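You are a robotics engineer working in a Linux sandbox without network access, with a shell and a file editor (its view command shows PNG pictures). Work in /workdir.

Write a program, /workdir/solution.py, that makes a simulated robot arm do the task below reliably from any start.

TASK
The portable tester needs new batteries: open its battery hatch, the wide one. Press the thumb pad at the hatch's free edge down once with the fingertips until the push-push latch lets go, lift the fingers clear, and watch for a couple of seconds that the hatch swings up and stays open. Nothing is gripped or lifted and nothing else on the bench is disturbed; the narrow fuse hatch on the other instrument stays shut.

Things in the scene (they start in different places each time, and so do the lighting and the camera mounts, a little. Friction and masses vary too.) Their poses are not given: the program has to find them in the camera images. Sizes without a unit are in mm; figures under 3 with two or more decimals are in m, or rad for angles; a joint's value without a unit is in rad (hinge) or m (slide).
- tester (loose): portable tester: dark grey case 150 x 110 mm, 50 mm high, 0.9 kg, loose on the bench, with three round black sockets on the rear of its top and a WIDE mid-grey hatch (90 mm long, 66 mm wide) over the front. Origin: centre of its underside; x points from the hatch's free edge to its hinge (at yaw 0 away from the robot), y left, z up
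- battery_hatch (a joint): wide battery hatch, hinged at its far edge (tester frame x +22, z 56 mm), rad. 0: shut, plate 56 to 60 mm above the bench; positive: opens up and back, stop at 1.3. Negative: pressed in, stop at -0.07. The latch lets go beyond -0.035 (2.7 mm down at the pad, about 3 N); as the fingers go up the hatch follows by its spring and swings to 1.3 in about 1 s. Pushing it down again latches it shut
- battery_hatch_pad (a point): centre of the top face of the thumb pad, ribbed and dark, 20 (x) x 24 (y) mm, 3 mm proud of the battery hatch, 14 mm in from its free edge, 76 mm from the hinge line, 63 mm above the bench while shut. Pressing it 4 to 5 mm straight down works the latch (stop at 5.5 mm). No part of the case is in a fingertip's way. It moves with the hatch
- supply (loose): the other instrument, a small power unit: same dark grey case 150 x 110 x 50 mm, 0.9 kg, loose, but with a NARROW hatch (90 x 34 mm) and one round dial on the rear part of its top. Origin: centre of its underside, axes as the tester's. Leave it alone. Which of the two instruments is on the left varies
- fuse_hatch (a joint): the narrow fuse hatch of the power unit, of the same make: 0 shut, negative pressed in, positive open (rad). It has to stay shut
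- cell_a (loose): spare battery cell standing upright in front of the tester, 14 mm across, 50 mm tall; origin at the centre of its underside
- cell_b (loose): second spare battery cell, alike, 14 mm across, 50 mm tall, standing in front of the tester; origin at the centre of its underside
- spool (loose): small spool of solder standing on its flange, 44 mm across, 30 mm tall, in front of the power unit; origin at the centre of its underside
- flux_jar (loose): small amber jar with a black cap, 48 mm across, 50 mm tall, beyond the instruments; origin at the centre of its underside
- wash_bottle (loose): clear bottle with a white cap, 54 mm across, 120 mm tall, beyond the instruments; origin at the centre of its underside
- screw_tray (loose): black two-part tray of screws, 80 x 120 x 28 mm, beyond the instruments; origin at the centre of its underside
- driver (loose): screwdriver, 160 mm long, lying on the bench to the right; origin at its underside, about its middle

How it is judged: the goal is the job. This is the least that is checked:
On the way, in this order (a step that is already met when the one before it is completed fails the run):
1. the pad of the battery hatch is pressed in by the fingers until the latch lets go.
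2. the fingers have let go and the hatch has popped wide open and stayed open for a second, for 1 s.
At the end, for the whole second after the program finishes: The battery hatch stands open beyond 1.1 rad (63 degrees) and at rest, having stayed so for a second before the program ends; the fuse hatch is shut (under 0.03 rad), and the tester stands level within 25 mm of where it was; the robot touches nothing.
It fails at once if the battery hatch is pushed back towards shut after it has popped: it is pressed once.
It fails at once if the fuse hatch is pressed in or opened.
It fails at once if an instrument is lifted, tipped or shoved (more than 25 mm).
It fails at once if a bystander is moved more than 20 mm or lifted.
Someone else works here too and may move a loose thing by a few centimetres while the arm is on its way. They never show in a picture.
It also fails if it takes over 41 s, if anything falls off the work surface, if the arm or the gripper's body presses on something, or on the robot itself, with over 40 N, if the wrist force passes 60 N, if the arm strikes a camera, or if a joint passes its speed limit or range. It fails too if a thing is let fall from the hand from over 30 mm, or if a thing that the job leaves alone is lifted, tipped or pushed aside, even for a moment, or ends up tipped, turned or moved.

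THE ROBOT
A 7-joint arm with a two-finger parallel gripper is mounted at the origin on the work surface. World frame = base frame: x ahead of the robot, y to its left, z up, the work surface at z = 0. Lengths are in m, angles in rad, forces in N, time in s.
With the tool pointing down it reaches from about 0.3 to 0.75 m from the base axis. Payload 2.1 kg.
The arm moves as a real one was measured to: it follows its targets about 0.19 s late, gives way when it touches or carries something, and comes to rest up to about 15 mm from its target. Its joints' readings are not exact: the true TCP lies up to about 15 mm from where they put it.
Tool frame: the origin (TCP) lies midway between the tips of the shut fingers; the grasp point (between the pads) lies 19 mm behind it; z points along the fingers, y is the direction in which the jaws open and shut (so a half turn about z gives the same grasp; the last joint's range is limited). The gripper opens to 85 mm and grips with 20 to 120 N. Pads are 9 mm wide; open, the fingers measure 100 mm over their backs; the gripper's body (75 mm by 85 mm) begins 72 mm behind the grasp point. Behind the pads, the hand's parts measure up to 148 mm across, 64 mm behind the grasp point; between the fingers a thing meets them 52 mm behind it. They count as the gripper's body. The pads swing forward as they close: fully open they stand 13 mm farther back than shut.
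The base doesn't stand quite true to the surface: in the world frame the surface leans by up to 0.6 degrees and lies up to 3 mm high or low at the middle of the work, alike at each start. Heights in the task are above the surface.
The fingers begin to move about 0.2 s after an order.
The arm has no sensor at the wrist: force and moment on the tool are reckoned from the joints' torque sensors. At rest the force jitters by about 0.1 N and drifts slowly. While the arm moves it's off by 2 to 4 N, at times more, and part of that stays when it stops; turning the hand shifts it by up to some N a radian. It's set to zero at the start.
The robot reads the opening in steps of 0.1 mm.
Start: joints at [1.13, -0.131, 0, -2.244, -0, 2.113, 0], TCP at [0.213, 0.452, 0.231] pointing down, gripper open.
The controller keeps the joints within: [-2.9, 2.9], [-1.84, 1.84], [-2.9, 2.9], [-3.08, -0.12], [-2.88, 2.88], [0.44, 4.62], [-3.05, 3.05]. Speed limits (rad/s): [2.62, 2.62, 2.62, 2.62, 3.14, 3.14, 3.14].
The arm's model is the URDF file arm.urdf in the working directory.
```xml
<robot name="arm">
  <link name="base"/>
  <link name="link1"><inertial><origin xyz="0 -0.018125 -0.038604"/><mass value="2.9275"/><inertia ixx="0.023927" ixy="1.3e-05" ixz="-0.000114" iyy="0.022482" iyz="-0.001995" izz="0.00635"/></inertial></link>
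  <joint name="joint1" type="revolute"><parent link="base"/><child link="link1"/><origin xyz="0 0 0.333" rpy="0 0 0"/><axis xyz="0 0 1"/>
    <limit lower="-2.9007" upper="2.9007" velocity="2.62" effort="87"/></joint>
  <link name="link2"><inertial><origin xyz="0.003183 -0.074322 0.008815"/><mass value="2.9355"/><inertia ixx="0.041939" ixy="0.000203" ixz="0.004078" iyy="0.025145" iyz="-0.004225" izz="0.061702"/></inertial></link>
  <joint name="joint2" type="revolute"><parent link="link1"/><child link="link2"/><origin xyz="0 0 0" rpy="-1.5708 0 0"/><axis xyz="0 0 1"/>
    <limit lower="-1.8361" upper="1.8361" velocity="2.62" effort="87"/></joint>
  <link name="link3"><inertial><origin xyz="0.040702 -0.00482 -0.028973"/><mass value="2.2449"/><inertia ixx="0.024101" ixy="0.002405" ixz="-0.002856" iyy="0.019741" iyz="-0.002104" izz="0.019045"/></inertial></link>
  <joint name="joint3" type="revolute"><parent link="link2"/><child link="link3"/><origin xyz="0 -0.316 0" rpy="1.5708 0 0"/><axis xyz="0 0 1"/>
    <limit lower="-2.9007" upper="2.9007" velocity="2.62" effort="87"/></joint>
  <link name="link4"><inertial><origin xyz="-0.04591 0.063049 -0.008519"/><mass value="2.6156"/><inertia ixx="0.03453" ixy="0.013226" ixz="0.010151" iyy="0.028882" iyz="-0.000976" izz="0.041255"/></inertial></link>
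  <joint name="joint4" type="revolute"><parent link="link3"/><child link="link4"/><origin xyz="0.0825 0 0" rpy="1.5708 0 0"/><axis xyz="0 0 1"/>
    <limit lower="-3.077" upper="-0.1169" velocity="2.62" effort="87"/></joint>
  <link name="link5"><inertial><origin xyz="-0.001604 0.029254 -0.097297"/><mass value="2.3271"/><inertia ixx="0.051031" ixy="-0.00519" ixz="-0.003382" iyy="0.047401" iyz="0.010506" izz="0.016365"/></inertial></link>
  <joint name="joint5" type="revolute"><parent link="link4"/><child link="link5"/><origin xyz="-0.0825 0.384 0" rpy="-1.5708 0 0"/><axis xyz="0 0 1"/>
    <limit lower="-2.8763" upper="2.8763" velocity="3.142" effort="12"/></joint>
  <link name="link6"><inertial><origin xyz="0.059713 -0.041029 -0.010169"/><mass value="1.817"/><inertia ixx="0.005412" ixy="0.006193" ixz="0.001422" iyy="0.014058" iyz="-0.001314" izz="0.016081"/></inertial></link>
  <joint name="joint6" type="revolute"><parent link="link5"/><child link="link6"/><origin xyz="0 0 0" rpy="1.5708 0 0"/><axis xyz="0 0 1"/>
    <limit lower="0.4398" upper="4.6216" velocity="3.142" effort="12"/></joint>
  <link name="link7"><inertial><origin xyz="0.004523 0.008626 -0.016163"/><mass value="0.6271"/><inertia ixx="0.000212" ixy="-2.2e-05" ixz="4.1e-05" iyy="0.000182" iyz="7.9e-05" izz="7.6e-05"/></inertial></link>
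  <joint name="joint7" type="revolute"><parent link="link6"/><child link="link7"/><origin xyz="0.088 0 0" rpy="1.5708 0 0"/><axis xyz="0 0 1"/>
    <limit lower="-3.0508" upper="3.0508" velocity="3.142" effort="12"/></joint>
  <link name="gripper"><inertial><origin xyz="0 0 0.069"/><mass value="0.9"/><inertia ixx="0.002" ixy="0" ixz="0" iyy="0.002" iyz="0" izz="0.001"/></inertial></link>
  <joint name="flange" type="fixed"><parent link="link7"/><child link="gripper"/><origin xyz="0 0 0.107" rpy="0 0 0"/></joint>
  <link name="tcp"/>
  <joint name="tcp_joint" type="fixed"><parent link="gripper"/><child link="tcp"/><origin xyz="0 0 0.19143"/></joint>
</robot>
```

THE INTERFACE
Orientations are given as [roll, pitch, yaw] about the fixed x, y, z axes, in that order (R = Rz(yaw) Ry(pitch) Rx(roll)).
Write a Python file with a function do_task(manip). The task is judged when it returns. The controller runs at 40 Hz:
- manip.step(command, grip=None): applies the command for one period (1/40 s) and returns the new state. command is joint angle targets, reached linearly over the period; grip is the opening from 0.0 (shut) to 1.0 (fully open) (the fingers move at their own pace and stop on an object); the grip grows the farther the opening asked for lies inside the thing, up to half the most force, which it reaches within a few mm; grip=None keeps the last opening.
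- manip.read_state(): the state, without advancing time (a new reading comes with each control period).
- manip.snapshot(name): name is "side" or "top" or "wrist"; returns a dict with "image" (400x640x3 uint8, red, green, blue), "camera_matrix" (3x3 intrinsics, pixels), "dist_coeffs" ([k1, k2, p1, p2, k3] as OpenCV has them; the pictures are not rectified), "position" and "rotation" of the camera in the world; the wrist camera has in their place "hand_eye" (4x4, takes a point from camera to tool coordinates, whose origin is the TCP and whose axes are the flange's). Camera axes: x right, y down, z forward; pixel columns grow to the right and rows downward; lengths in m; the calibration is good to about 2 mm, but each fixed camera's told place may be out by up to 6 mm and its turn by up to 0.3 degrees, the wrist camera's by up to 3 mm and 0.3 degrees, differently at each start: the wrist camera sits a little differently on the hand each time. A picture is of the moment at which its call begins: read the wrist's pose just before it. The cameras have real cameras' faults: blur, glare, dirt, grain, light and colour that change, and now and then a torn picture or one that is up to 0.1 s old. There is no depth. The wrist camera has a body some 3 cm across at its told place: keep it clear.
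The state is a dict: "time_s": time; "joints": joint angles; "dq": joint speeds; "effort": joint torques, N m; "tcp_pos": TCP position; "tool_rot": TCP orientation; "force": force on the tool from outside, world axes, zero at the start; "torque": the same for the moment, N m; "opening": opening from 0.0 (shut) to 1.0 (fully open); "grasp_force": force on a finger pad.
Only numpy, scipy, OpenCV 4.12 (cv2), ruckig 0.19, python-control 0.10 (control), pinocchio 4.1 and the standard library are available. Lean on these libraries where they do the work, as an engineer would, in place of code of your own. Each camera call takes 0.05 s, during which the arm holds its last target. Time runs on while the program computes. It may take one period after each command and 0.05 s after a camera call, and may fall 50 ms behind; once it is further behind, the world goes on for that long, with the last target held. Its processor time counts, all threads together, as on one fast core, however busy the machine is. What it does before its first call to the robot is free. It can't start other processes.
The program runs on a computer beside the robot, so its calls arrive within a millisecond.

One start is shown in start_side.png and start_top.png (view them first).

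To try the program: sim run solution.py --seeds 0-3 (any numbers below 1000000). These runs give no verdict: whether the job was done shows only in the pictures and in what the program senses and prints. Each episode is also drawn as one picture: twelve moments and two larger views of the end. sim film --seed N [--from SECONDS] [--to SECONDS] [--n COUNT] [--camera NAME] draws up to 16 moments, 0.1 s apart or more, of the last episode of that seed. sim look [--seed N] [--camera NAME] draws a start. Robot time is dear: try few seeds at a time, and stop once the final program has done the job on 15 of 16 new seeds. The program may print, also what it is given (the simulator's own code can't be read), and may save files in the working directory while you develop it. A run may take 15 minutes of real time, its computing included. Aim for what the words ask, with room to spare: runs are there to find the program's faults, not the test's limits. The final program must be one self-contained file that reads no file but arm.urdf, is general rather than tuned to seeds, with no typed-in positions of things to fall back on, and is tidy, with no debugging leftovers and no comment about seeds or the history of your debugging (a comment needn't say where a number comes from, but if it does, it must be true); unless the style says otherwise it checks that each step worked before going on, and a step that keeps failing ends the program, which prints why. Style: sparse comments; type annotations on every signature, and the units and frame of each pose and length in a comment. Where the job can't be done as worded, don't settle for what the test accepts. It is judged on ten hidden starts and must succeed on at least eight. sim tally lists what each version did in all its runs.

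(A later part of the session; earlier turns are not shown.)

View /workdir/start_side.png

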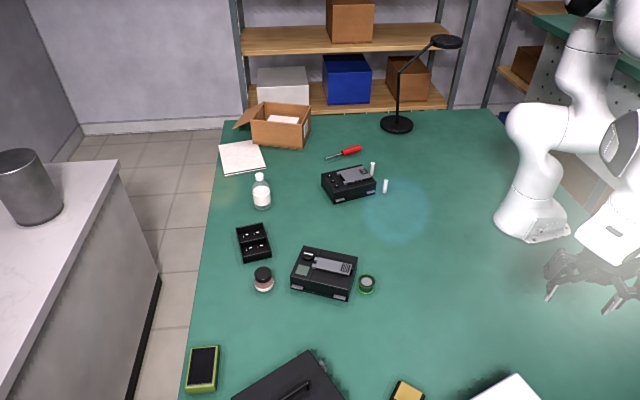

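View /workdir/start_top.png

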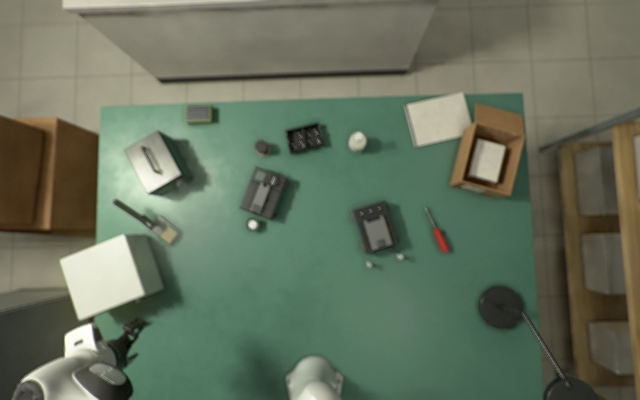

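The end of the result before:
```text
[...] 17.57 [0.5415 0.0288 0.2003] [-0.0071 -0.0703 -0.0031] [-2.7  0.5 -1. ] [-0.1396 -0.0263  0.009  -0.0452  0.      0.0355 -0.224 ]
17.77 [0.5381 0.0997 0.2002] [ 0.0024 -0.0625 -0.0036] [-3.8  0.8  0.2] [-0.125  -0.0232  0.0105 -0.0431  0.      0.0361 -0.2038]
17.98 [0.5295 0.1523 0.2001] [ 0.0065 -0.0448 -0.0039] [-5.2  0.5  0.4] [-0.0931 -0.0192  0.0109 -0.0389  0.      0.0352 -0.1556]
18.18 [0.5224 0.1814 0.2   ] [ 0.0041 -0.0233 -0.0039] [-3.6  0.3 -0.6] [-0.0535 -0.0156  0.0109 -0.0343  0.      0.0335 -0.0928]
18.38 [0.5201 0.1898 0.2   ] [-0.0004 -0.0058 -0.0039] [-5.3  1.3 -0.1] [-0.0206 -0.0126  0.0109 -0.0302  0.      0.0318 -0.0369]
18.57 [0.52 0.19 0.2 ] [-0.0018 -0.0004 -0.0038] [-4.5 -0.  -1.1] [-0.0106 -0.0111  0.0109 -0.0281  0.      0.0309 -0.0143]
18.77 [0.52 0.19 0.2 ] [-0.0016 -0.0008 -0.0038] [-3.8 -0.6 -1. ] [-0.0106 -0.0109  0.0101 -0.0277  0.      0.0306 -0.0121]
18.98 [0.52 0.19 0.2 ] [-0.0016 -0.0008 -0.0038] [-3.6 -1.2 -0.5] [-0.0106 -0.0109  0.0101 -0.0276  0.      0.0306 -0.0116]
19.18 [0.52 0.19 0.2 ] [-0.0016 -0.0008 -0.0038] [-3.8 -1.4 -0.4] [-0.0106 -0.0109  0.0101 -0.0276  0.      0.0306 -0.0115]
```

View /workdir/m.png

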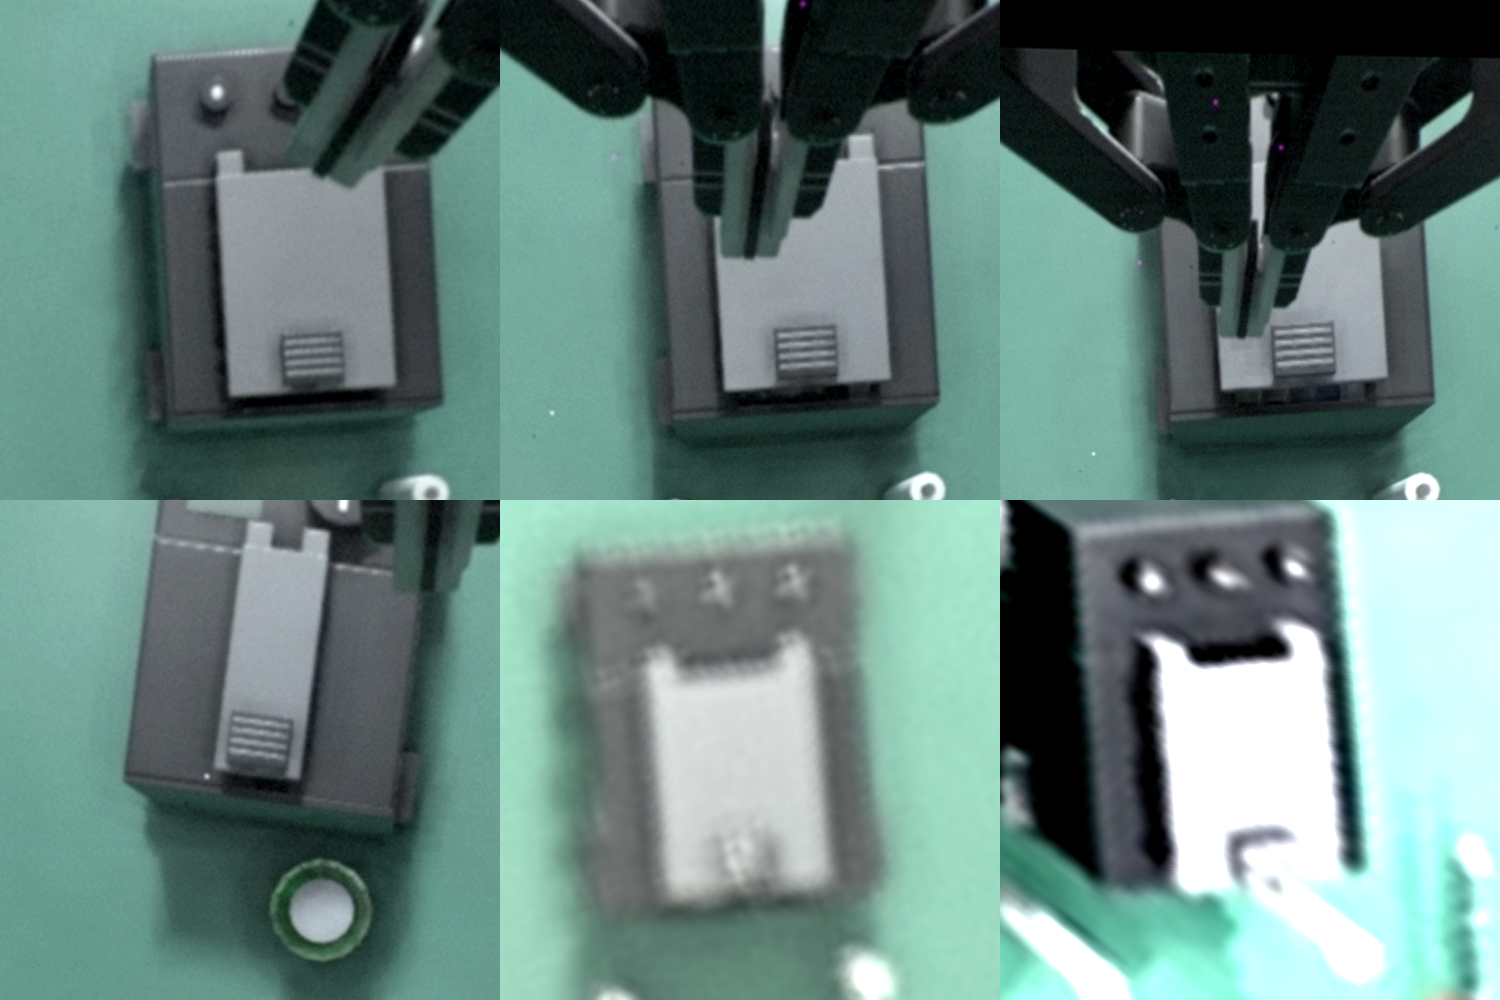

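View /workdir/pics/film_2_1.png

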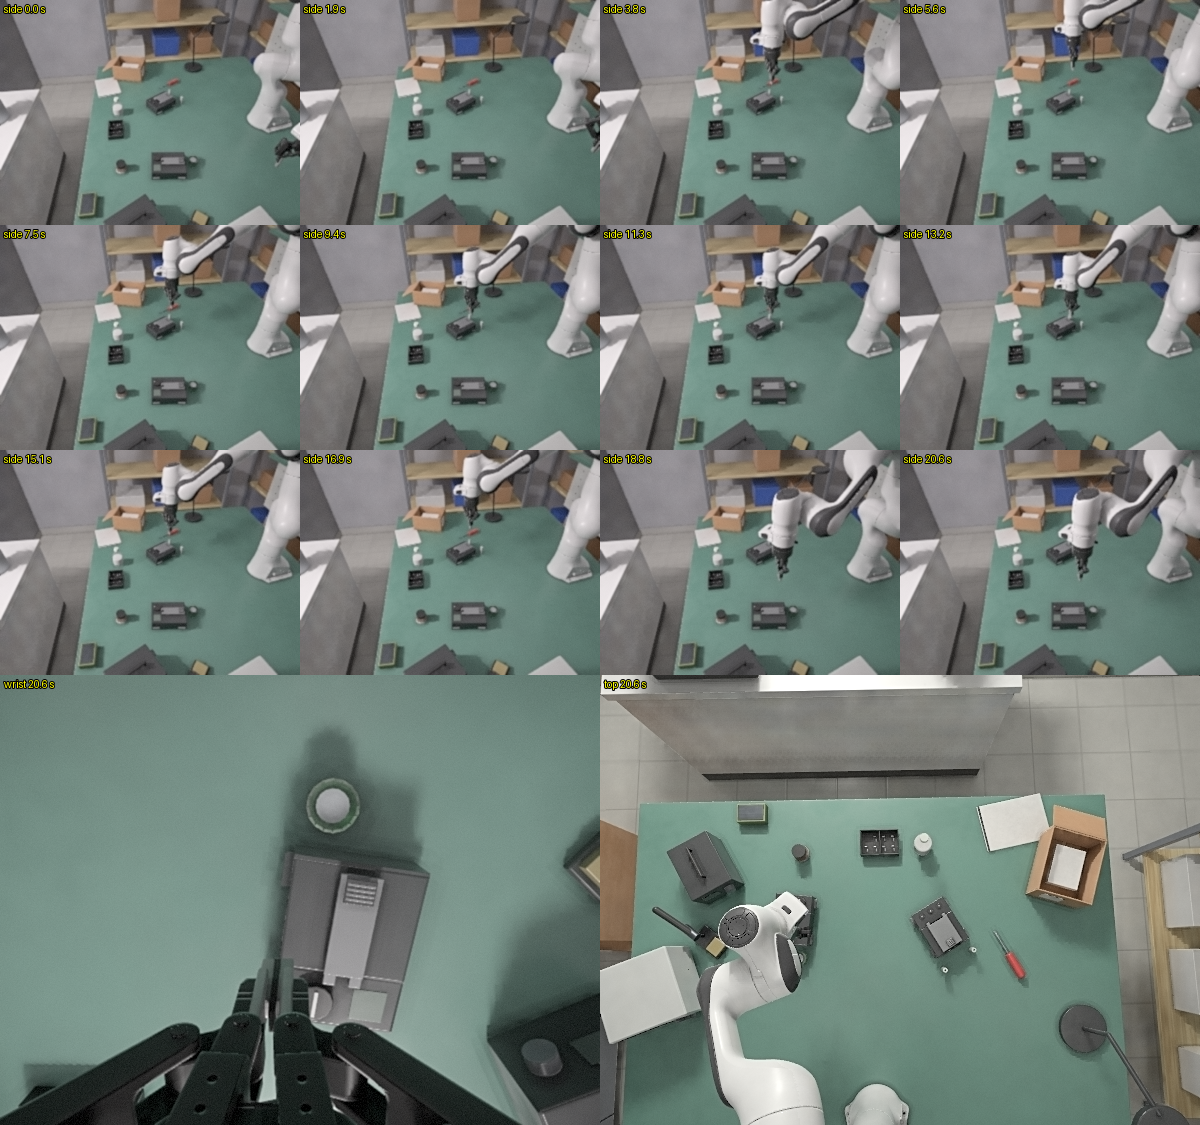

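```bash
cd /workdir; cat > solution.py <<'E'
"""Open the tester's battery hatch by pressing its thumb pad once.

Lengths are in m, angles in rad, forces in N, times in s. Frames:
  world:  the robot's base frame, z up from the bench.
  tester: origin under the case's centre, x from the hatch's free edge to its hinge, z up.
  tool:   origin at the TCP, z along the fingers.
A tester pose is [x, y, z, yaw] and a hand pose is [x, y, z, yaw, tilt] of the TCP, both in
the world frame. Tilt 0 points straight down; positive tilt swings the fingers forward.
"""
from collections import deque
from dataclasses import dataclass
from pathlib import Path
from typing import Any, Iterator

import cv2
import numpy as np
import pinocchio as pin
from ruckig import InputParameter, Ruckig, Synchronization, Trajectory
from scipy.ndimage import map_coordinates
from scipy.optimize import least_squares
from scipy.spatial.transform import Rotation

cv2.setNumThreads(1)
Array = np.ndarray

DT = 1 / 40  # s
LAG_STEPS = 8  # control periods by which the arm follows late

# Instrument geometry: m, tester frame.
CASE_LENGTH, CASE_WIDTH = 0.150, 0.110
WIDE, NARROW = 0.066, 0.034
HATCH_LENGTH, HATCH_TOP = 0.090, 0.060
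HINGE = np.array([0.022, 0.0, 0.056])
FREE_EDGE = HINGE[0] - HATCH_LENGTH
PAD = np.array([-0.054, 0.0, 0.063])
PAD_LENGTH, PAD_WIDTH = 0.020, 0.024

# TCP stations: m, tester frame.
SURVEY = np.array([0.0, 0.0, 0.25])
APPROACH = PAD + [0.0, 0.0, 0.06]
HOVER = PAD + [0.0, 0.0, 0.018]
WATCH = PAD + [0.0, 0.0, 0.16]
WATCH_TILT = 0.55  # rad

PRESS_SPEED = 0.008  # m/s
PRESS_FORCE = 7.0  # N


class Failure(Exception):
    """A step did not work; the message says why."""


def rotation(rpy: Any) -> Array:
    return Rotation.from_euler("xyz", rpy).as_matrix()


def to_world(pose: Array, points: Array) -> Array:
    """Points (m) from the tester frame to the world frame."""
    return points @ rotation([0.0, 0.0, pose[3]]).T + pose[:3]


def station(pose: Array, point: Array, tilt: float = 0.0) -> Array:
    """Hand pose, square to the tester, with the TCP at a point (m, tester frame)."""
    return np.r_[to_world(pose, point), pose[3], tilt]


@dataclass
class View:
    image: Array
    matrix: Array
    distortion: Array
    position: Array  # m, world
    axes: Array  # camera axes in the world

    def project(self, points: Array) -> Array:
        """Pixels of points (m, world), with OpenCV's distortion model."""
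        local = (points - self.position) @ self.axes
        x, y = local[..., 0] / local[..., 2], local[..., 1] / local[..., 2]
        k1, k2, p1, p2, k3 = self.distortion
        r2 = np.minimum(x * x + y * y, 1.5)
        radial = 1 + r2 * (k1 + r2 * (k2 + r2 * k3))
        u = x * radial + 2 * p1 * x * y + p2 * (r2 + 2 * x * x)
        v = y * radial + 2 * p2 * x * y + p1 * (r2 + 2 * y * y)
        return np.stack([u, v], -1) * np.diag(self.matrix)[:2] + self.matrix[:2, 2]


class Arm:
    def __init__(self, manip: Any) -> None:
        self.model = pin.buildModelFromUrdf(str(Path(__file__).with_name("arm.urdf")))
        self.data = self.model.createData()
        self.frame = self.model.getFrameId("tcp")
        self.manip = manip
        self.state = manip.read_state()
        self.joints = np.array(self.state["joints"])
        self.pose = np.r_[self.state["tcp_pos"], self.state["tool_rot"][2], 0.0]  # hand pose asked for
        self.trim = np.zeros(3)  # m, world: added to the target against sag and friction

    def look(self, camera: str) -> View:
        state = self.manip.read_state()
        shot = self.manip.snapshot(camera)
        if camera == "wrist":
            tool, hand_eye = rotation(state["tool_rot"]), np.asarray(shot["hand_eye"])
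            position, axes = state["tcp_pos"] + tool @ hand_eye[:3, 3], tool @ hand_eye[:3, :3]
        else:
            position, axes = np.asarray(shot["position"]), rotation(shot["rotation"])
        return View(shot["image"], np.asarray(shot["camera_matrix"]), np.asarray(shot["dist_coeffs"]), position, axes)

    def solve(self, pose: Array) -> Array:
        """Joint angles for a hand pose, with the redundant third joint held."""
        goal = rotation([np.pi, -pose[4], pose[3]])
        joints = self.joints.copy()
        for _ in range(20):
            pin.framesForwardKinematics(self.model, self.data, joints)
            tcp = self.data.oMf[self.frame]
            error = np.r_[pose[:3] - tcp.translation, pin.log3(goal @ tcp.rotation.T)]
            if np.abs(error).max() < 1e-5:
                if np.all((joints > self.model.lowerPositionLimit) & (joints < self.model.upperPositionLimit)):
                    return joints
                break
            jacobian = pin.computeFrameJacobian(self.model, self.data, joints, self.frame, pin.LOCAL_WORLD_ALIGNED)
            jacobian[:, 2] = 0.0
            joints += np.linalg.lstsq(jacobian, error, rcond=None)[0]
        raise Failure(f"the hand pose {pose.round(3)} is out of reach")

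    def step(self, pose: Array) -> None:
        """Command a hand pose for one period, fingers shut."""
        self.pose = pose.copy()
        self.joints = self.solve(pose + np.r_[self.trim, 0.0, 0.0])
        self.state = self.manip.step(self.joints, 0.0)

    def hold(self, seconds: float) -> None:
        for _ in range(round(seconds / DT)):
            self.step(self.pose)

    def move(self, goal: Array, speed: float) -> None:
        """Go straight to a hand pose; speed is the limit on each world axis, m/s."""
        request, path = InputParameter(5), Trajectory(5)
        request.current_position, request.target_position = self.pose.tolist(), goal.tolist()
        request.max_velocity = [speed] * 3 + [1.0] * 2
        request.max_acceleration = [0.8] * 3 + [2.0] * 2
        request.max_jerk = [4.0] * 3 + [10.0] * 2
        request.synchronization = Synchronization.Phase
        Ruckig(5).calculate(request, path)
        for time in np.arange(DT, path.duration + DT, DT):
            self.step(np.array(path.at_time(min(time, path.duration))[0]))

    def correct(self, weights: Any) -> Array:
        """Integrate the TCP's error (m, world) into the trim on the weighted axes, and return it."""
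        error = (self.pose[:3] - self.state["tcp_pos"]) * weights
        self.trim = np.clip(self.trim + 2.5 * DT * error, -0.025, 0.025)
        return error

    def settle(self) -> None:
        """Trim until the TCP stands on its target, or for at most 2 s."""
        self.hold(0.3)
        for _ in range(round(2.0 / DT)):
            error = self.correct([1, 1, 0])
            if np.linalg.norm(error) < 0.001:
                break
            self.step(self.pose)
        self.hold(0.25)


def templates(width: float, cell: float) -> tuple[Array, Array]:
    """Plan views of an instrument, `cell` m to the pixel: its top's brightness and the green around it."""
    def grid(margin: float) -> list[Array]:
        nx, ny = (round((size / 2 + margin) / cell) for size in (CASE_LENGTH, CASE_WIDTH))
        return np.meshgrid(np.arange(-nx, nx + 1) * cell, np.arange(-ny, ny + 1) * cell)

    def box(x: Array, y: Array, middle: float, length: float, across: float) -> Array:
        return (np.clip((length / 2 - abs(x - middle)) / cell + 0.5, 0, 1)
                * np.clip((across / 2 - abs(y)) / cell + 0.5, 0, 1))

    x, y = grid(-0.005)
    top = box(x, y, FREE_EDGE + HATCH_LENGTH / 2, HATCH_LENGTH, width) - 0.5 * box(x, y, PAD[0], PAD_LENGTH, PAD_WIDTH)
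    x, y = grid(0.02)
    return top.astype(np.float32), (1 - box(x, y, 0.0, CASE_LENGTH, CASE_WIDTH)).astype(np.float32)


def search(view: View, centre: Array, radius: float, cell: float, yaws: Array) -> list[tuple[float, float, Array]]:
    """Instruments within about `radius` m of `centre` (m, world x and y).

    Returns (wide-hatch score, narrow-hatch score, tester pose) for each, likeliest tester first.
    """
    half = round((radius + CASE_LENGTH / 2 + 0.02) / cell)
    steps = np.arange(-half, half + 1) * cell
    x, y = np.meshgrid(centre[0] + steps, centre[1] + steps)
    pixels = view.project(np.stack([x, y, np.full_like(x, HATCH_TOP)], -1)).astype(np.float32)
    smooth = cv2.GaussianBlur(view.image.astype(np.float32), (0, 0), 0.7)
    red, green, blue = cv2.split(cv2.remap(smooth, pixels, None, cv2.INTER_LINEAR) + 8)
    plan = cv2.merge([np.log(red + green + blue), green / (red + green + blue)])
    plan -= plan.mean((0, 1))
    (wide, outline), (narrow, _) = templates(WIDE, cell), templates(NARROW, cell)

    def match(image: Array, template: Array) -> Array:
        scores = cv2.matchTemplate(image, template, cv2.TM_CCOEFF_NORMED)
        rows, columns = (np.array(outline.shape) - template.shape) // 2
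        return scores[rows:scores.shape[0] - rows, columns:scores.shape[1] - columns]

    peaks = []
    for yaw in yaws:
        turn = cv2.getRotationMatrix2D((half, half), np.degrees(yaw), 1.0)
        brightness, greenness = cv2.split(cv2.warpAffine(plan, turn, plan.shape[:2]))
        case = match(greenness, outline)
        scores = np.stack([match(brightness, wide) + case, match(brightness, narrow) + case]) / 2
        best = scores.max(0)
        for row, column in np.argwhere((best == cv2.dilate(best, np.ones((15, 15)))) & (best > 0.5)):
            offset = (np.array([column + outline.shape[1] // 2, row + outline.shape[0] // 2, half]) - half) * cell
            place = to_world(np.r_[centre, 0.0, yaw], offset)
            peaks.append((*scores[:, row, column].tolist(), np.r_[place, yaw]))
    found = []
    for peak in sorted(peaks, key=lambda peak: -max(peak[:2])):
        if all(np.linalg.norm(peak[2][:2] - other[2][:2]) > CASE_WIDTH for other in found):
            found.append(peak)
    return sorted(found, key=lambda peak: -peak[0])


def shut_outline() -> tuple[Array, Array, Array]:
    """Points (m, tester frame) on the shut hatch's edges, their normals to the brighter side, and edge numbers."""
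    edges = [([FREE_EDGE, -WIDE / 2 + 0.003, HATCH_TOP], [FREE_EDGE, -PAD_WIDTH / 2 - 0.002, HATCH_TOP], [1, 0, 0]),
             ([FREE_EDGE, WIDE / 2 - 0.003, HATCH_TOP], [FREE_EDGE, PAD_WIDTH / 2 + 0.002, HATCH_TOP], [1, 0, 0])]
    for side in (-1, 1):
        y = side * WIDE / 2
        edges.append(([FREE_EDGE + 0.003, y, HATCH_TOP], [FREE_EDGE + 0.045, y, HATCH_TOP], [0, -side, 0]))
    count = 16
    return (np.concatenate([np.linspace(start, end, count) for start, end, _ in edges]),
            np.repeat([normal for _, _, normal in edges], count, 0), np.repeat(range(len(edges)), count))


def fit_hatch(view: View, guess: Array) -> Array | None:
    """Tester pose from the edges of the shut wide hatch, or None if they are not near `guess`."""
    points, normals, edge = shut_outline()
    brightness = cv2.GaussianBlur(np.log(view.image.astype(np.float32).mean(2) + 8), (0, 0), 0.8)
    pose = guess
    for reach in (0.007, 0.003, 0.002):  # m, searched on either side of each edge
        offsets = np.linspace(-reach, reach, 41)
        probes = points[:, None] + offsets[:, None] * normals[:, None]
        pixels = view.project(to_world(pose, probes))
        profiles = map_coordinates(brightness, [pixels[..., 1], pixels[..., 0]], order=1, mode="nearest")
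        slopes = np.gradient(np.exp(profiles), offsets, axis=1) / np.exp(profiles).mean(1, keepdims=True)
        rows, steepest = np.arange(len(points)), slopes.argmax(1)
        seen = pixels[rows, steepest]
        along = view.project(to_world(pose, points + 0.001 * np.cross(normals, [0, 0, 1]))) - view.project(to_world(pose, points))
        across = along[:, ::-1] * [1, -1] / np.linalg.norm(along, axis=1, keepdims=True)

        def misses(trial: Array) -> Array:
            return ((view.project(to_world(trial, points)) - seen) * across).sum(1)

        pose = least_squares(misses, pose, loss="cauchy", f_scale=0.7, x_scale=[1, 1, 3, 20], max_nfev=15).x
    good = (abs(misses(pose)) < 1.0) & (slopes[rows, steepest] > 60.0)
    support = min(good[edge == number].mean() for number in set(edge))
    print("fit", pose.round(4), support, np.median(slopes[rows, steepest]).round(), np.abs(misses(pose)).mean().round(2))
    return pose if support > 0.6 and abs(pose[2]) < 0.025 else None


def measure(arm: Arm, guess: Array, wide_search: bool) -> Array | None:
    """Tester pose on which two wrist pictures agree, or None."""
    fits: list[Array] = []
    for _ in range(4):
        view = arm.look("wrist")
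        if wide_search and not fits:
            found = search(view, guess[:2], 0.07, 0.0025, guess[3] + np.radians(np.arange(-24, 25, 4)))
            print("search", found)
            if not found or found[0][0] < found[0][1]:
                continue
            start = found[0][2]
        else:
            start = fits[-1] if fits else guess
        pose = fit_hatch(view, start)
        if pose is None:
            continue
        for other in fits:
            if np.linalg.norm(to_world(pose, PAD) - to_world(other, PAD)) < 0.002:
                return (pose + other) / 2
        fits.append(pose)
    return None


def find_tester(arm: Arm) -> Array:
    """Pick the tester out in the top picture and confirm it from above with the wrist camera."""
    for _ in range(3):
        found = search(arm.look("top"), np.array([0.45, 0.0]), 0.45, 0.004, np.radians(np.arange(-72, 73, 8)))
        print("top", found)
        for _, _, guess in [peak for peak in found if 0.3 < np.linalg.norm(peak[2][:2]) < 0.78][:2]:
            arm.move(station(guess, SURVEY), 0.4)
            arm.hold(0.5)
            pose = measure(arm, guess, True)
            if pose is not None:
                return pose
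    raise Failure("no instrument with a shut wide hatch was found")


def line_up(arm: Arm, pose: Array) -> Array:
    """Bring the fingertips just over the pad, measuring again on the way; returns the tester pose."""
    for _ in range(3):
        for point in (APPROACH, HOVER, HOVER, HOVER):
            arm.move(station(pose, point), 0.15)
            arm.settle()
            latest = measure(arm, pose, False)
            if latest is None:
                break
            pose = latest
            miss = to_world(pose, PAD) - arm.state["tcp_pos"]
            print("miss", arm.state["time_s"], miss.round(4))
            if point is HOVER and np.linalg.norm(miss[:2]) < 0.002:
                return pose
        arm.move(station(pose, SURVEY), 0.25)
        arm.hold(0.5)
        latest = measure(arm, pose, True)
        pose = find_tester(arm) if latest is None else latest
    raise Failure("could not line the fingertips up over the pad")


def press(arm: Arm, pose: Array) -> None:
    pad = to_world(pose, PAD)
    arm.pose[:2] = pad[:2]
    forces = []
    while arm.pose[2] > pad[2] - 0.03:
        gap = arm.state["tcp_pos"][2] - pad[2]
        if gap > 0.004:
            arm.correct([1, 1, 0])
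        arm.step(arm.pose - [0, 0, PRESS_SPEED * DT, 0, 0])
        forces.append(arm.state["force"][2])
        print("P", round(gap * 1000, 1), ((arm.pose[:3] - arm.state["tcp_pos"]) * 1000).round(1), arm.state["force"].round(1))
        if len(forces) > 30 and np.mean(forces[-4:]) - np.mean(forces[:30]) > PRESS_FORCE:
            break
    arm.look("wrist")


def do_task(manip: Any) -> None:
    arm = Arm(manip)
    try:
        pose = line_up(arm, find_tester(arm))
        press(arm, pose)
        arm.move(station(pose, PAD + [-0.03, 0, 0.08]), 0.25)
        arm.move(station(pose, WATCH, WATCH_TILT), 0.25)
        arm.hold(0.5)
        for _ in range(3):
            arm.look("wrist")
            arm.hold(1.0)
        print("pose", pose.tolist())
    except Failure as failure:
        print("Stopped:", failure)
E
cat > mk.sh <<'E'
# builds dev.py = solution + recorder
cp solution.py dev.py; cat >> dev.py <<'F'

_do=do_task
def do_task(m):
    import pickle,time
    class W:
        log=[];shots=[]
        def step(s,c,grip=None):
            st=m.step(c,grip);s.log.append((c.copy(),st));return st
        def read_state(s):return m.read_state()
        def snapshot(s,n):
            st=m.read_state();d=m.snapshot(n);s.shots.append((n,st,d));return d
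    w=W()
    try:_do(w)
    finally:
        f=f'/workdir/d/r{time.time_ns()//1000000}.pkl';pickle.dump((w.log,w.shots),open(f,'wb'));print(f)
F
E
cat > t.py <<'E'
from solution import *
import pickle,time
l,s=pickle.load(open('d/p1.pkl','rb'))
def V(st,d):
    if 'hand_eye' in d:
        T=rotation(st['tool_rot']);H=d['hand_eye'];return View(d['image'],d['camera_matrix'],d['dist_coeffs'],st['tcp_pos']+T@H[:3,3],T@H[:3,:3])
    return View(d['image'],d['camera_matrix'],d['dist_coeffs'],d['position'],rotation(d['rotation']))
if __name__=='__main__':
  np.set_printoptions(precision=4,suppress=True)
  v=V(s[0][0],s[0][2])
  for i in range(0,7):
    if i: v.image=cv2.imread(f'pics/look_{i}.png')[...,::-1]
    t=time.time();f=search(v,np.array([.45,0]),.45,.004,np.radians(np.arange(-72,73,8)));print(round(time.time()-t,2),[(round(a,2),round(b,2),p) for a,b,p in f])
    if not i:g=f[0][2]
  for k in range(1,7):
    v=V(*s[k][:2]);t=time.time()
    if k==6:g=np.array([.53,.24,0,-.1])
    f=search(v,g[:2],.07,.0025,g[3]+np.radians(np.arange(-24,25,4)));print(f,time.time()-t)
    if k==1 or k==6:p=f[0][2]
    q=fit_hatch(v,p);print(time.time()-t)
    if q is not None:p=q
E
python3 t.py
```

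```text
0.08 [(0.93, 0.77, array([ 0.5255, -0.1887,  0.    ,  0.5585])), (0.59, 0.81, array([ 0.558 ,  0.2514,  0.    , -0.1396])), (0.54, 0.53, array([ 0.3906,  0.0017,  0.    , -1.2566])), (0.53, 0.46, array([ 0.8293, -0.3708,  0.    ,  0.1396])), (0.51, 0.5, array([0.3667, 0.5411, 0.    , 0.6981]))]
0.08 [(0.93, 0.77, array([ 0.5255, -0.1887,  0.    ,  0.5585])), (0.59, 0.81, array([ 0.558 ,  0.2514,  0.    , -0.1396])), (0.53, 0.46, array([ 0.8293, -0.3708,  0.    ,  0.1396])), (0.51, 0.5, array([0.3667, 0.5411, 0.    , 0.6981]))]
0.08 [(0.9, 0.74, array([ 0.5301,  0.1811,  0.    , -0.5585])), (0.6, 0.82, array([ 0.5742, -0.1484,  0.    , -0.5585])), (0.52, 0.41, array([ 0.7168,  0.4862,  0.    , -1.2566])), (0.5, 0.42, array([ 0.2909, -0.3334,  0.    ,  0.1396])), (0.5, 0.44, array([ 0.8214, -0.3719,  0.    ,  0.1396])), (0.49, 0.53, array([ 0.7874, -0.2159,  0.    , -0.4189]))]
0.07 [(0.91, 0.74, array([ 0.506, -0.208,  0.   ,  0.   ])), (0.57, 0.8, array([ 0.524 ,  0.1466,  0.    , -0.4189])), (0.53, 0.47, array([ 0.8383, -0.4059,  0.    ,  0.1396])), (0.53, 0.48, array([ 0.3889,  0.5102,  0.    , -0.8378])), (0.52, 0.42, array([ 0.6205,  0.3036,  0.    , -1.2566])), (0.47, 0.5, array([ 0.7967, -0.185 ,  0.    , -0.4189]))]
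0.07 [(0.9, 0.74, array([ 0.6289,  0.1806,  0.    , -0.5585])), (0.62, 0.83, array([ 0.5648, -0.2044,  0.    , -0.4189])), (0.57, 0.46, array([ 0.2724, -0.2301,  0.    , -1.2566])), (0.49, 0.55, array([ 0.7642, -0.2167,  0.    , -0.6981]))]
0.07 [(0.93, 0.76, array([ 0.4949, -0.1918,  0.    , -0.2793])), (0.58, 0.5, array([ 0.1721, -0.0527,  0.    ,  1.2566])), (0.56, 0.75, array([ 0.6183,  0.2392,  0.    , -0.5585])), (0.53, 0.46, array([ 0.8372, -0.3697,  0.    ,  0.1396])), (0.51, 0.43, array([ 0.7092,  0.4838,  0.    , -1.2566])), (0.5, 0.39, array([ 0.0709,  0.0199,  0.    , -0.5585])), (0.5, 0.52, array([ 0.7894, -0.1812,  0.    , -0.9774]))]
0.07 [(0.89, 0.72, array([ 0.5655,  0.1898,  0.    , -0.1396])), (0.57, 0.48, array([ 0.1389,  0.488 ,  0.    , -0.1396])), (0.57, 0.78, array([ 0.6279, -0.1634,  0.    , -0.2793])), (0.56, 0.49, array([ 0.818 , -0.3765,  0.    ,  0.1396]))]
[(0.7454460859298706, 0.6144096851348877, array([ 0.5384, -0.213 ,  0.    ,  0.4887]))] 0.022179126739501953
fit [ 0.54   -0.2136 -0.001   0.5124] 1.0 467.0 0.28
0.03630542755126953
[(0.5228442549705505, 0.3819845914840698, array([ 0.5366, -0.2112,  0.    ,  0.5585]))] 0.02125263214111328
fit [ 0.5409 -0.2103 -0.0003  0.5175] 1.0 480.0 0.27
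0.03520822525024414
[] 0.021207094192504883
fit [ 0.5403 -0.2092  0.0006  0.5213] 0.9375 453.0 0.31
0.03466224670410156
[] 0.0209503173828125
fit [ 0.5403 -0.209   0.0009  0.5195] 0.6875 457.0 0.51
0.03379535675048828
[(0.6914234161376953, 0.539882481098175, array([ 0.5387, -0.2099,  0.    ,  0.5585]))] 0.021529674530029297
fit [ 0.5413 -0.2108 -0.0008  0.5173] 1.0 462.0 0.23
0.03523755073547363
[(0.5019704103469849, 0.6232614517211914, array([ 0.5777,  0.2369,  0.    , -0.1698]))] 0.021572113037109375
fit [ 0.5847  0.2406 -0.0269 -0.1813] 0.0 7.0 0.83
0.038724422454833984
```

```bash
cd /workdir; sh mk.sh; sim run dev.py --seeds 2 | cut -c1-220 | awk '!/^ *P /||(NR%2==0)'
```

```text
seed 2: ran (19.17 s, 0.07 s of it while the program computed)
  peaks (forces smoothed over 0.04 s; joint_speed as a share of its limit): {'wrist_N': 6.12, 'joint_speed': 0.37}
  printed:
    top [(0.8896653652191162, 0.7366207838058472, array([ 0.52842451,  0.16324704,  0.        , -0.55850536])), (0.5973794460296631, 0.8125070333480835, array([ 0.58357511, -0.16365112,  0.        , -0.55850536])), (0.53
    search [(0.9166265726089478, 0.7336243391036987, array([ 0.53622029,  0.16193337,  0.        , -0.48869219]))]
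    fit [ 0.5363  0.1604 -0.0017 -0.5268] 1.0 358.0 0.12
    fit [ 0.5362  0.1604 -0.0019 -0.5269] 1.0 356.0 0.12
    fit [ 0.534   0.1616  0.002  -0.5187] 1.0 411.0 0.24
    fit [ 0.5341  0.1615  0.002  -0.5193] 1.0 415.0 0.25
    miss 5.9917 [-0.0022  0.0006 -0.0552]
    fit [ 0.5333  0.1618  0.0028 -0.5181] 1.0 438.0 0.29
    fit [ 0.5333  0.1619  0.0029 -0.5176] 1.0 442.0 0.28
    miss 8.4167 [-0.0011 -0.0002 -0.0108]
    P 10.8 [-1.1 -0.2  6.1] [-1.9 -1.7  0.3]
    P 10.8 [-1.1 -0.2  5.7] [-1.9 -1.8  0.1]
    P 10.8 [-1.1 -0.1  5.3] [-1.8 -2.2  0.4]
    P 10.8 [-1.  -0.1  5. ] [-2.1 -1.9  0.3]
    P 10.6 [-0.8 -0.   4.8] [-1.6 -2.1 -0.4]
    P 10.4 [-0.6  0.1  4.7] [-0.8 -3.4 -0.6]
    P 10.1 [-0.3  0.1  4.6] [-0.8 -2.   0.9]
    P 9.8 [-0.1  0.2  4.5] [-0.4 -1.7  0.2]
    P 9.5 [0.1 0.3 4.4] [-0.1 -1.4 -1. ]
    P 9.2 [0.3 0.4 4.2] [-0.8 -1.   0.7]
    P 9.0 [0.5 0.5 4.1] [-2.  -1.5 -0.2]
    P 8.7 [0.6 0.5 3.9] [-1.9 -0.6  0.6]
    P 8.5 [0.7 0.5 3.7] [-2.4 -2.5  0.1]
    P 8.3 [0.8 0.6 3.5] [-2.4 -2.8  0.1]
    P 8.2 [0.9 0.6 3.2] [-2.1 -2.6 -0.7]
    P 8.0 [1.  0.6 2.9] [-2.  -2.8 -0.3]
    P 7.9 [1.  0.6 2.7] [-1.9 -2.2  0. ]
    P 7.8 [1.1 0.5 2.4] [-2.6 -2.2  0.1]
    P 7.7 [1.1 0.5 2.1] [-2.6 -2.5  0.7]
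    P 7.6 [1.2 0.5 1.8] [-3.  -2.7  0.9]
    P 7.5 [1.2 0.5 1.5] [-3.5 -3.3  0.9]
    P 7.4 [1.2 0.5 1.2] [-3.4 -2.6  1.3]
    P 7.3 [1.3 0.5 0.9] [-2.8 -2.4  1.8]
    P 7.2 [1.3 0.5 0.6] [-2.9 -2.2  1.5]
    P 7.1 [1.3 0.5 0.2] [-2.5 -2.1  1.4]
    P 7.0 [ 1.3  0.5 -0.1] [-3.1 -1.7  1.5]
    P 7.0 [ 1.3  0.5 -0.4] [-3.2 -1.6  1.3]
    P 6.9 [ 1.3  0.5 -0.7] [-3.1 -2.   0.1]
    P 6.8 [ 1.3  0.5 -1.1] [-3.2 -2.  -0.2]
    P 6.7 [ 1.3  0.5 -1.4] [-2.7 -2.5  0.1]
    P 6.7 [ 1.3  0.5 -1.7] [-3.1 -1.9  0.5]
    P 6.6 [ 1.3  0.5 -2. ] [-2.2 -2.1 -0.5]
    P 6.4 [ 1.3  0.5 -2.2] [-2.2 -2.3 -0.9]
    P 6.2 [ 1.2  0.5 -2.4] [-2.2 -2.5 -0.6]
    P 5.9 [ 1.1  0.5 -2.4] [-2.5 -3.2 -0.6]
    P 5.6 [ 1.1  0.4 -2.4] [-2.3 -2.3 -0.5]
    P 5.1 [ 1.   0.4 -2.4] [-2.2 -1.2 -0.3]
    P 4.7 [ 1.   0.4 -2.3] [-3.  -2.   0.7]
    P 4.2 [ 1.   0.4 -2.2] [-1.4 -2.4 -0.2]
    P 3.7 [ 0.9  0.4 -2.2] [-3.8 -3.  -0.5]
    P 3.3 [ 0.9  0.3 -2.3] [-4.1 -2.7  2.6]
    P 3.2 [ 0.9  0.3 -2.7] [-4.  -3.2  2.9]
    P 3.2 [ 0.9  0.3 -3.1] [-3.7 -3.1  2.7]
    P 3.2 [ 0.9  0.3 -3.5] [-3.3 -2.7  3. ]
    P 3.2 [ 0.9  0.3 -3.9] [-3.3 -2.8  2.7]
    P 3.2 [ 0.9  0.3 -4.3] [-3.4 -2.9  2.8]
    P 3.2 [ 0.9  0.3 -4.7] [-3.4 -3.2  2.8]
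    P 3.2 [ 0.9  0.3 -5.1] [-3.3 -3.2  2.8]
    P 3.2 [ 0.9  0.3 -5.5] [-3.4 -3.3  2.7]
    P 3.2 [ 0.9  0.3 -5.9] [-3.2 -3.7  3. ]
    P 3.2 [ 0.9  0.3 -6.2] [-3.5 -3.6  2.8]
    P 3.0 [ 0.9  0.3 -6.4] [-2.9 -3.   3.6]
    P 2.8 [ 0.9  0.3 -6.5] [-3.7 -2.2  3.4]
    P 2.5 [ 0.9  0.3 -6.6] [-3.8 -2.7  4. ]
    P 2.2 [ 1.   0.2 -6.7] [-4.3 -2.1  4.6]
    P 1.8 [ 1.   0.2 -6.7] [-3.5 -1.6  5.4]
    P 1.5 [ 1.   0.2 -6.8] [-3.7 -3.2  4.7]
    P 1.1 [ 1.   0.2 -6.8] [-4.8 -2.7  4.7]
    P 0.7 [ 1.   0.1 -6.8] [-5.4 -3.1  4.4]
    P 0.4 [ 1.   0.1 -6.9] [-4.2 -3.6  3.9]
    P 0.0 [ 1.1  0.1 -6.9] [-4.6 -3.2  3.7]
    P -0.3 [ 1.1  0.1 -7. ] [-4.2 -1.7  2.9]
    P -0.6 [ 1.1  0.1 -7.1] [-4.2 -1.9  3.3]
    P -1.0 [ 1.1  0.1 -7.2] [-3.6 -3.2  3.8]
    P -1.3 [ 1.1  0.1 -7.2] [-3.  -2.1  4.4]
    P -1.6 [ 1.1  0.1 -7.3] [-2.1 -2.5  6.1]
    P -1.9 [ 1.1  0.  -7.5] [-2.6 -2.4  6.5]
    P -1.9 [ 1.1  0.  -7.9] [-2.9 -2.6  6.9]
    P -2.0 [ 1.1  0.  -8.3] [-2.9 -2.9  7.1]
    pose [0.5333337952863162, 0.16183825417575334, 0.0028366941241001376, -0.5178426842055681]
    /workdir/d/r1799218629946.pkl
seed 2 drawn, picture: /workdir/pics/film_3_2.png
1 run
```

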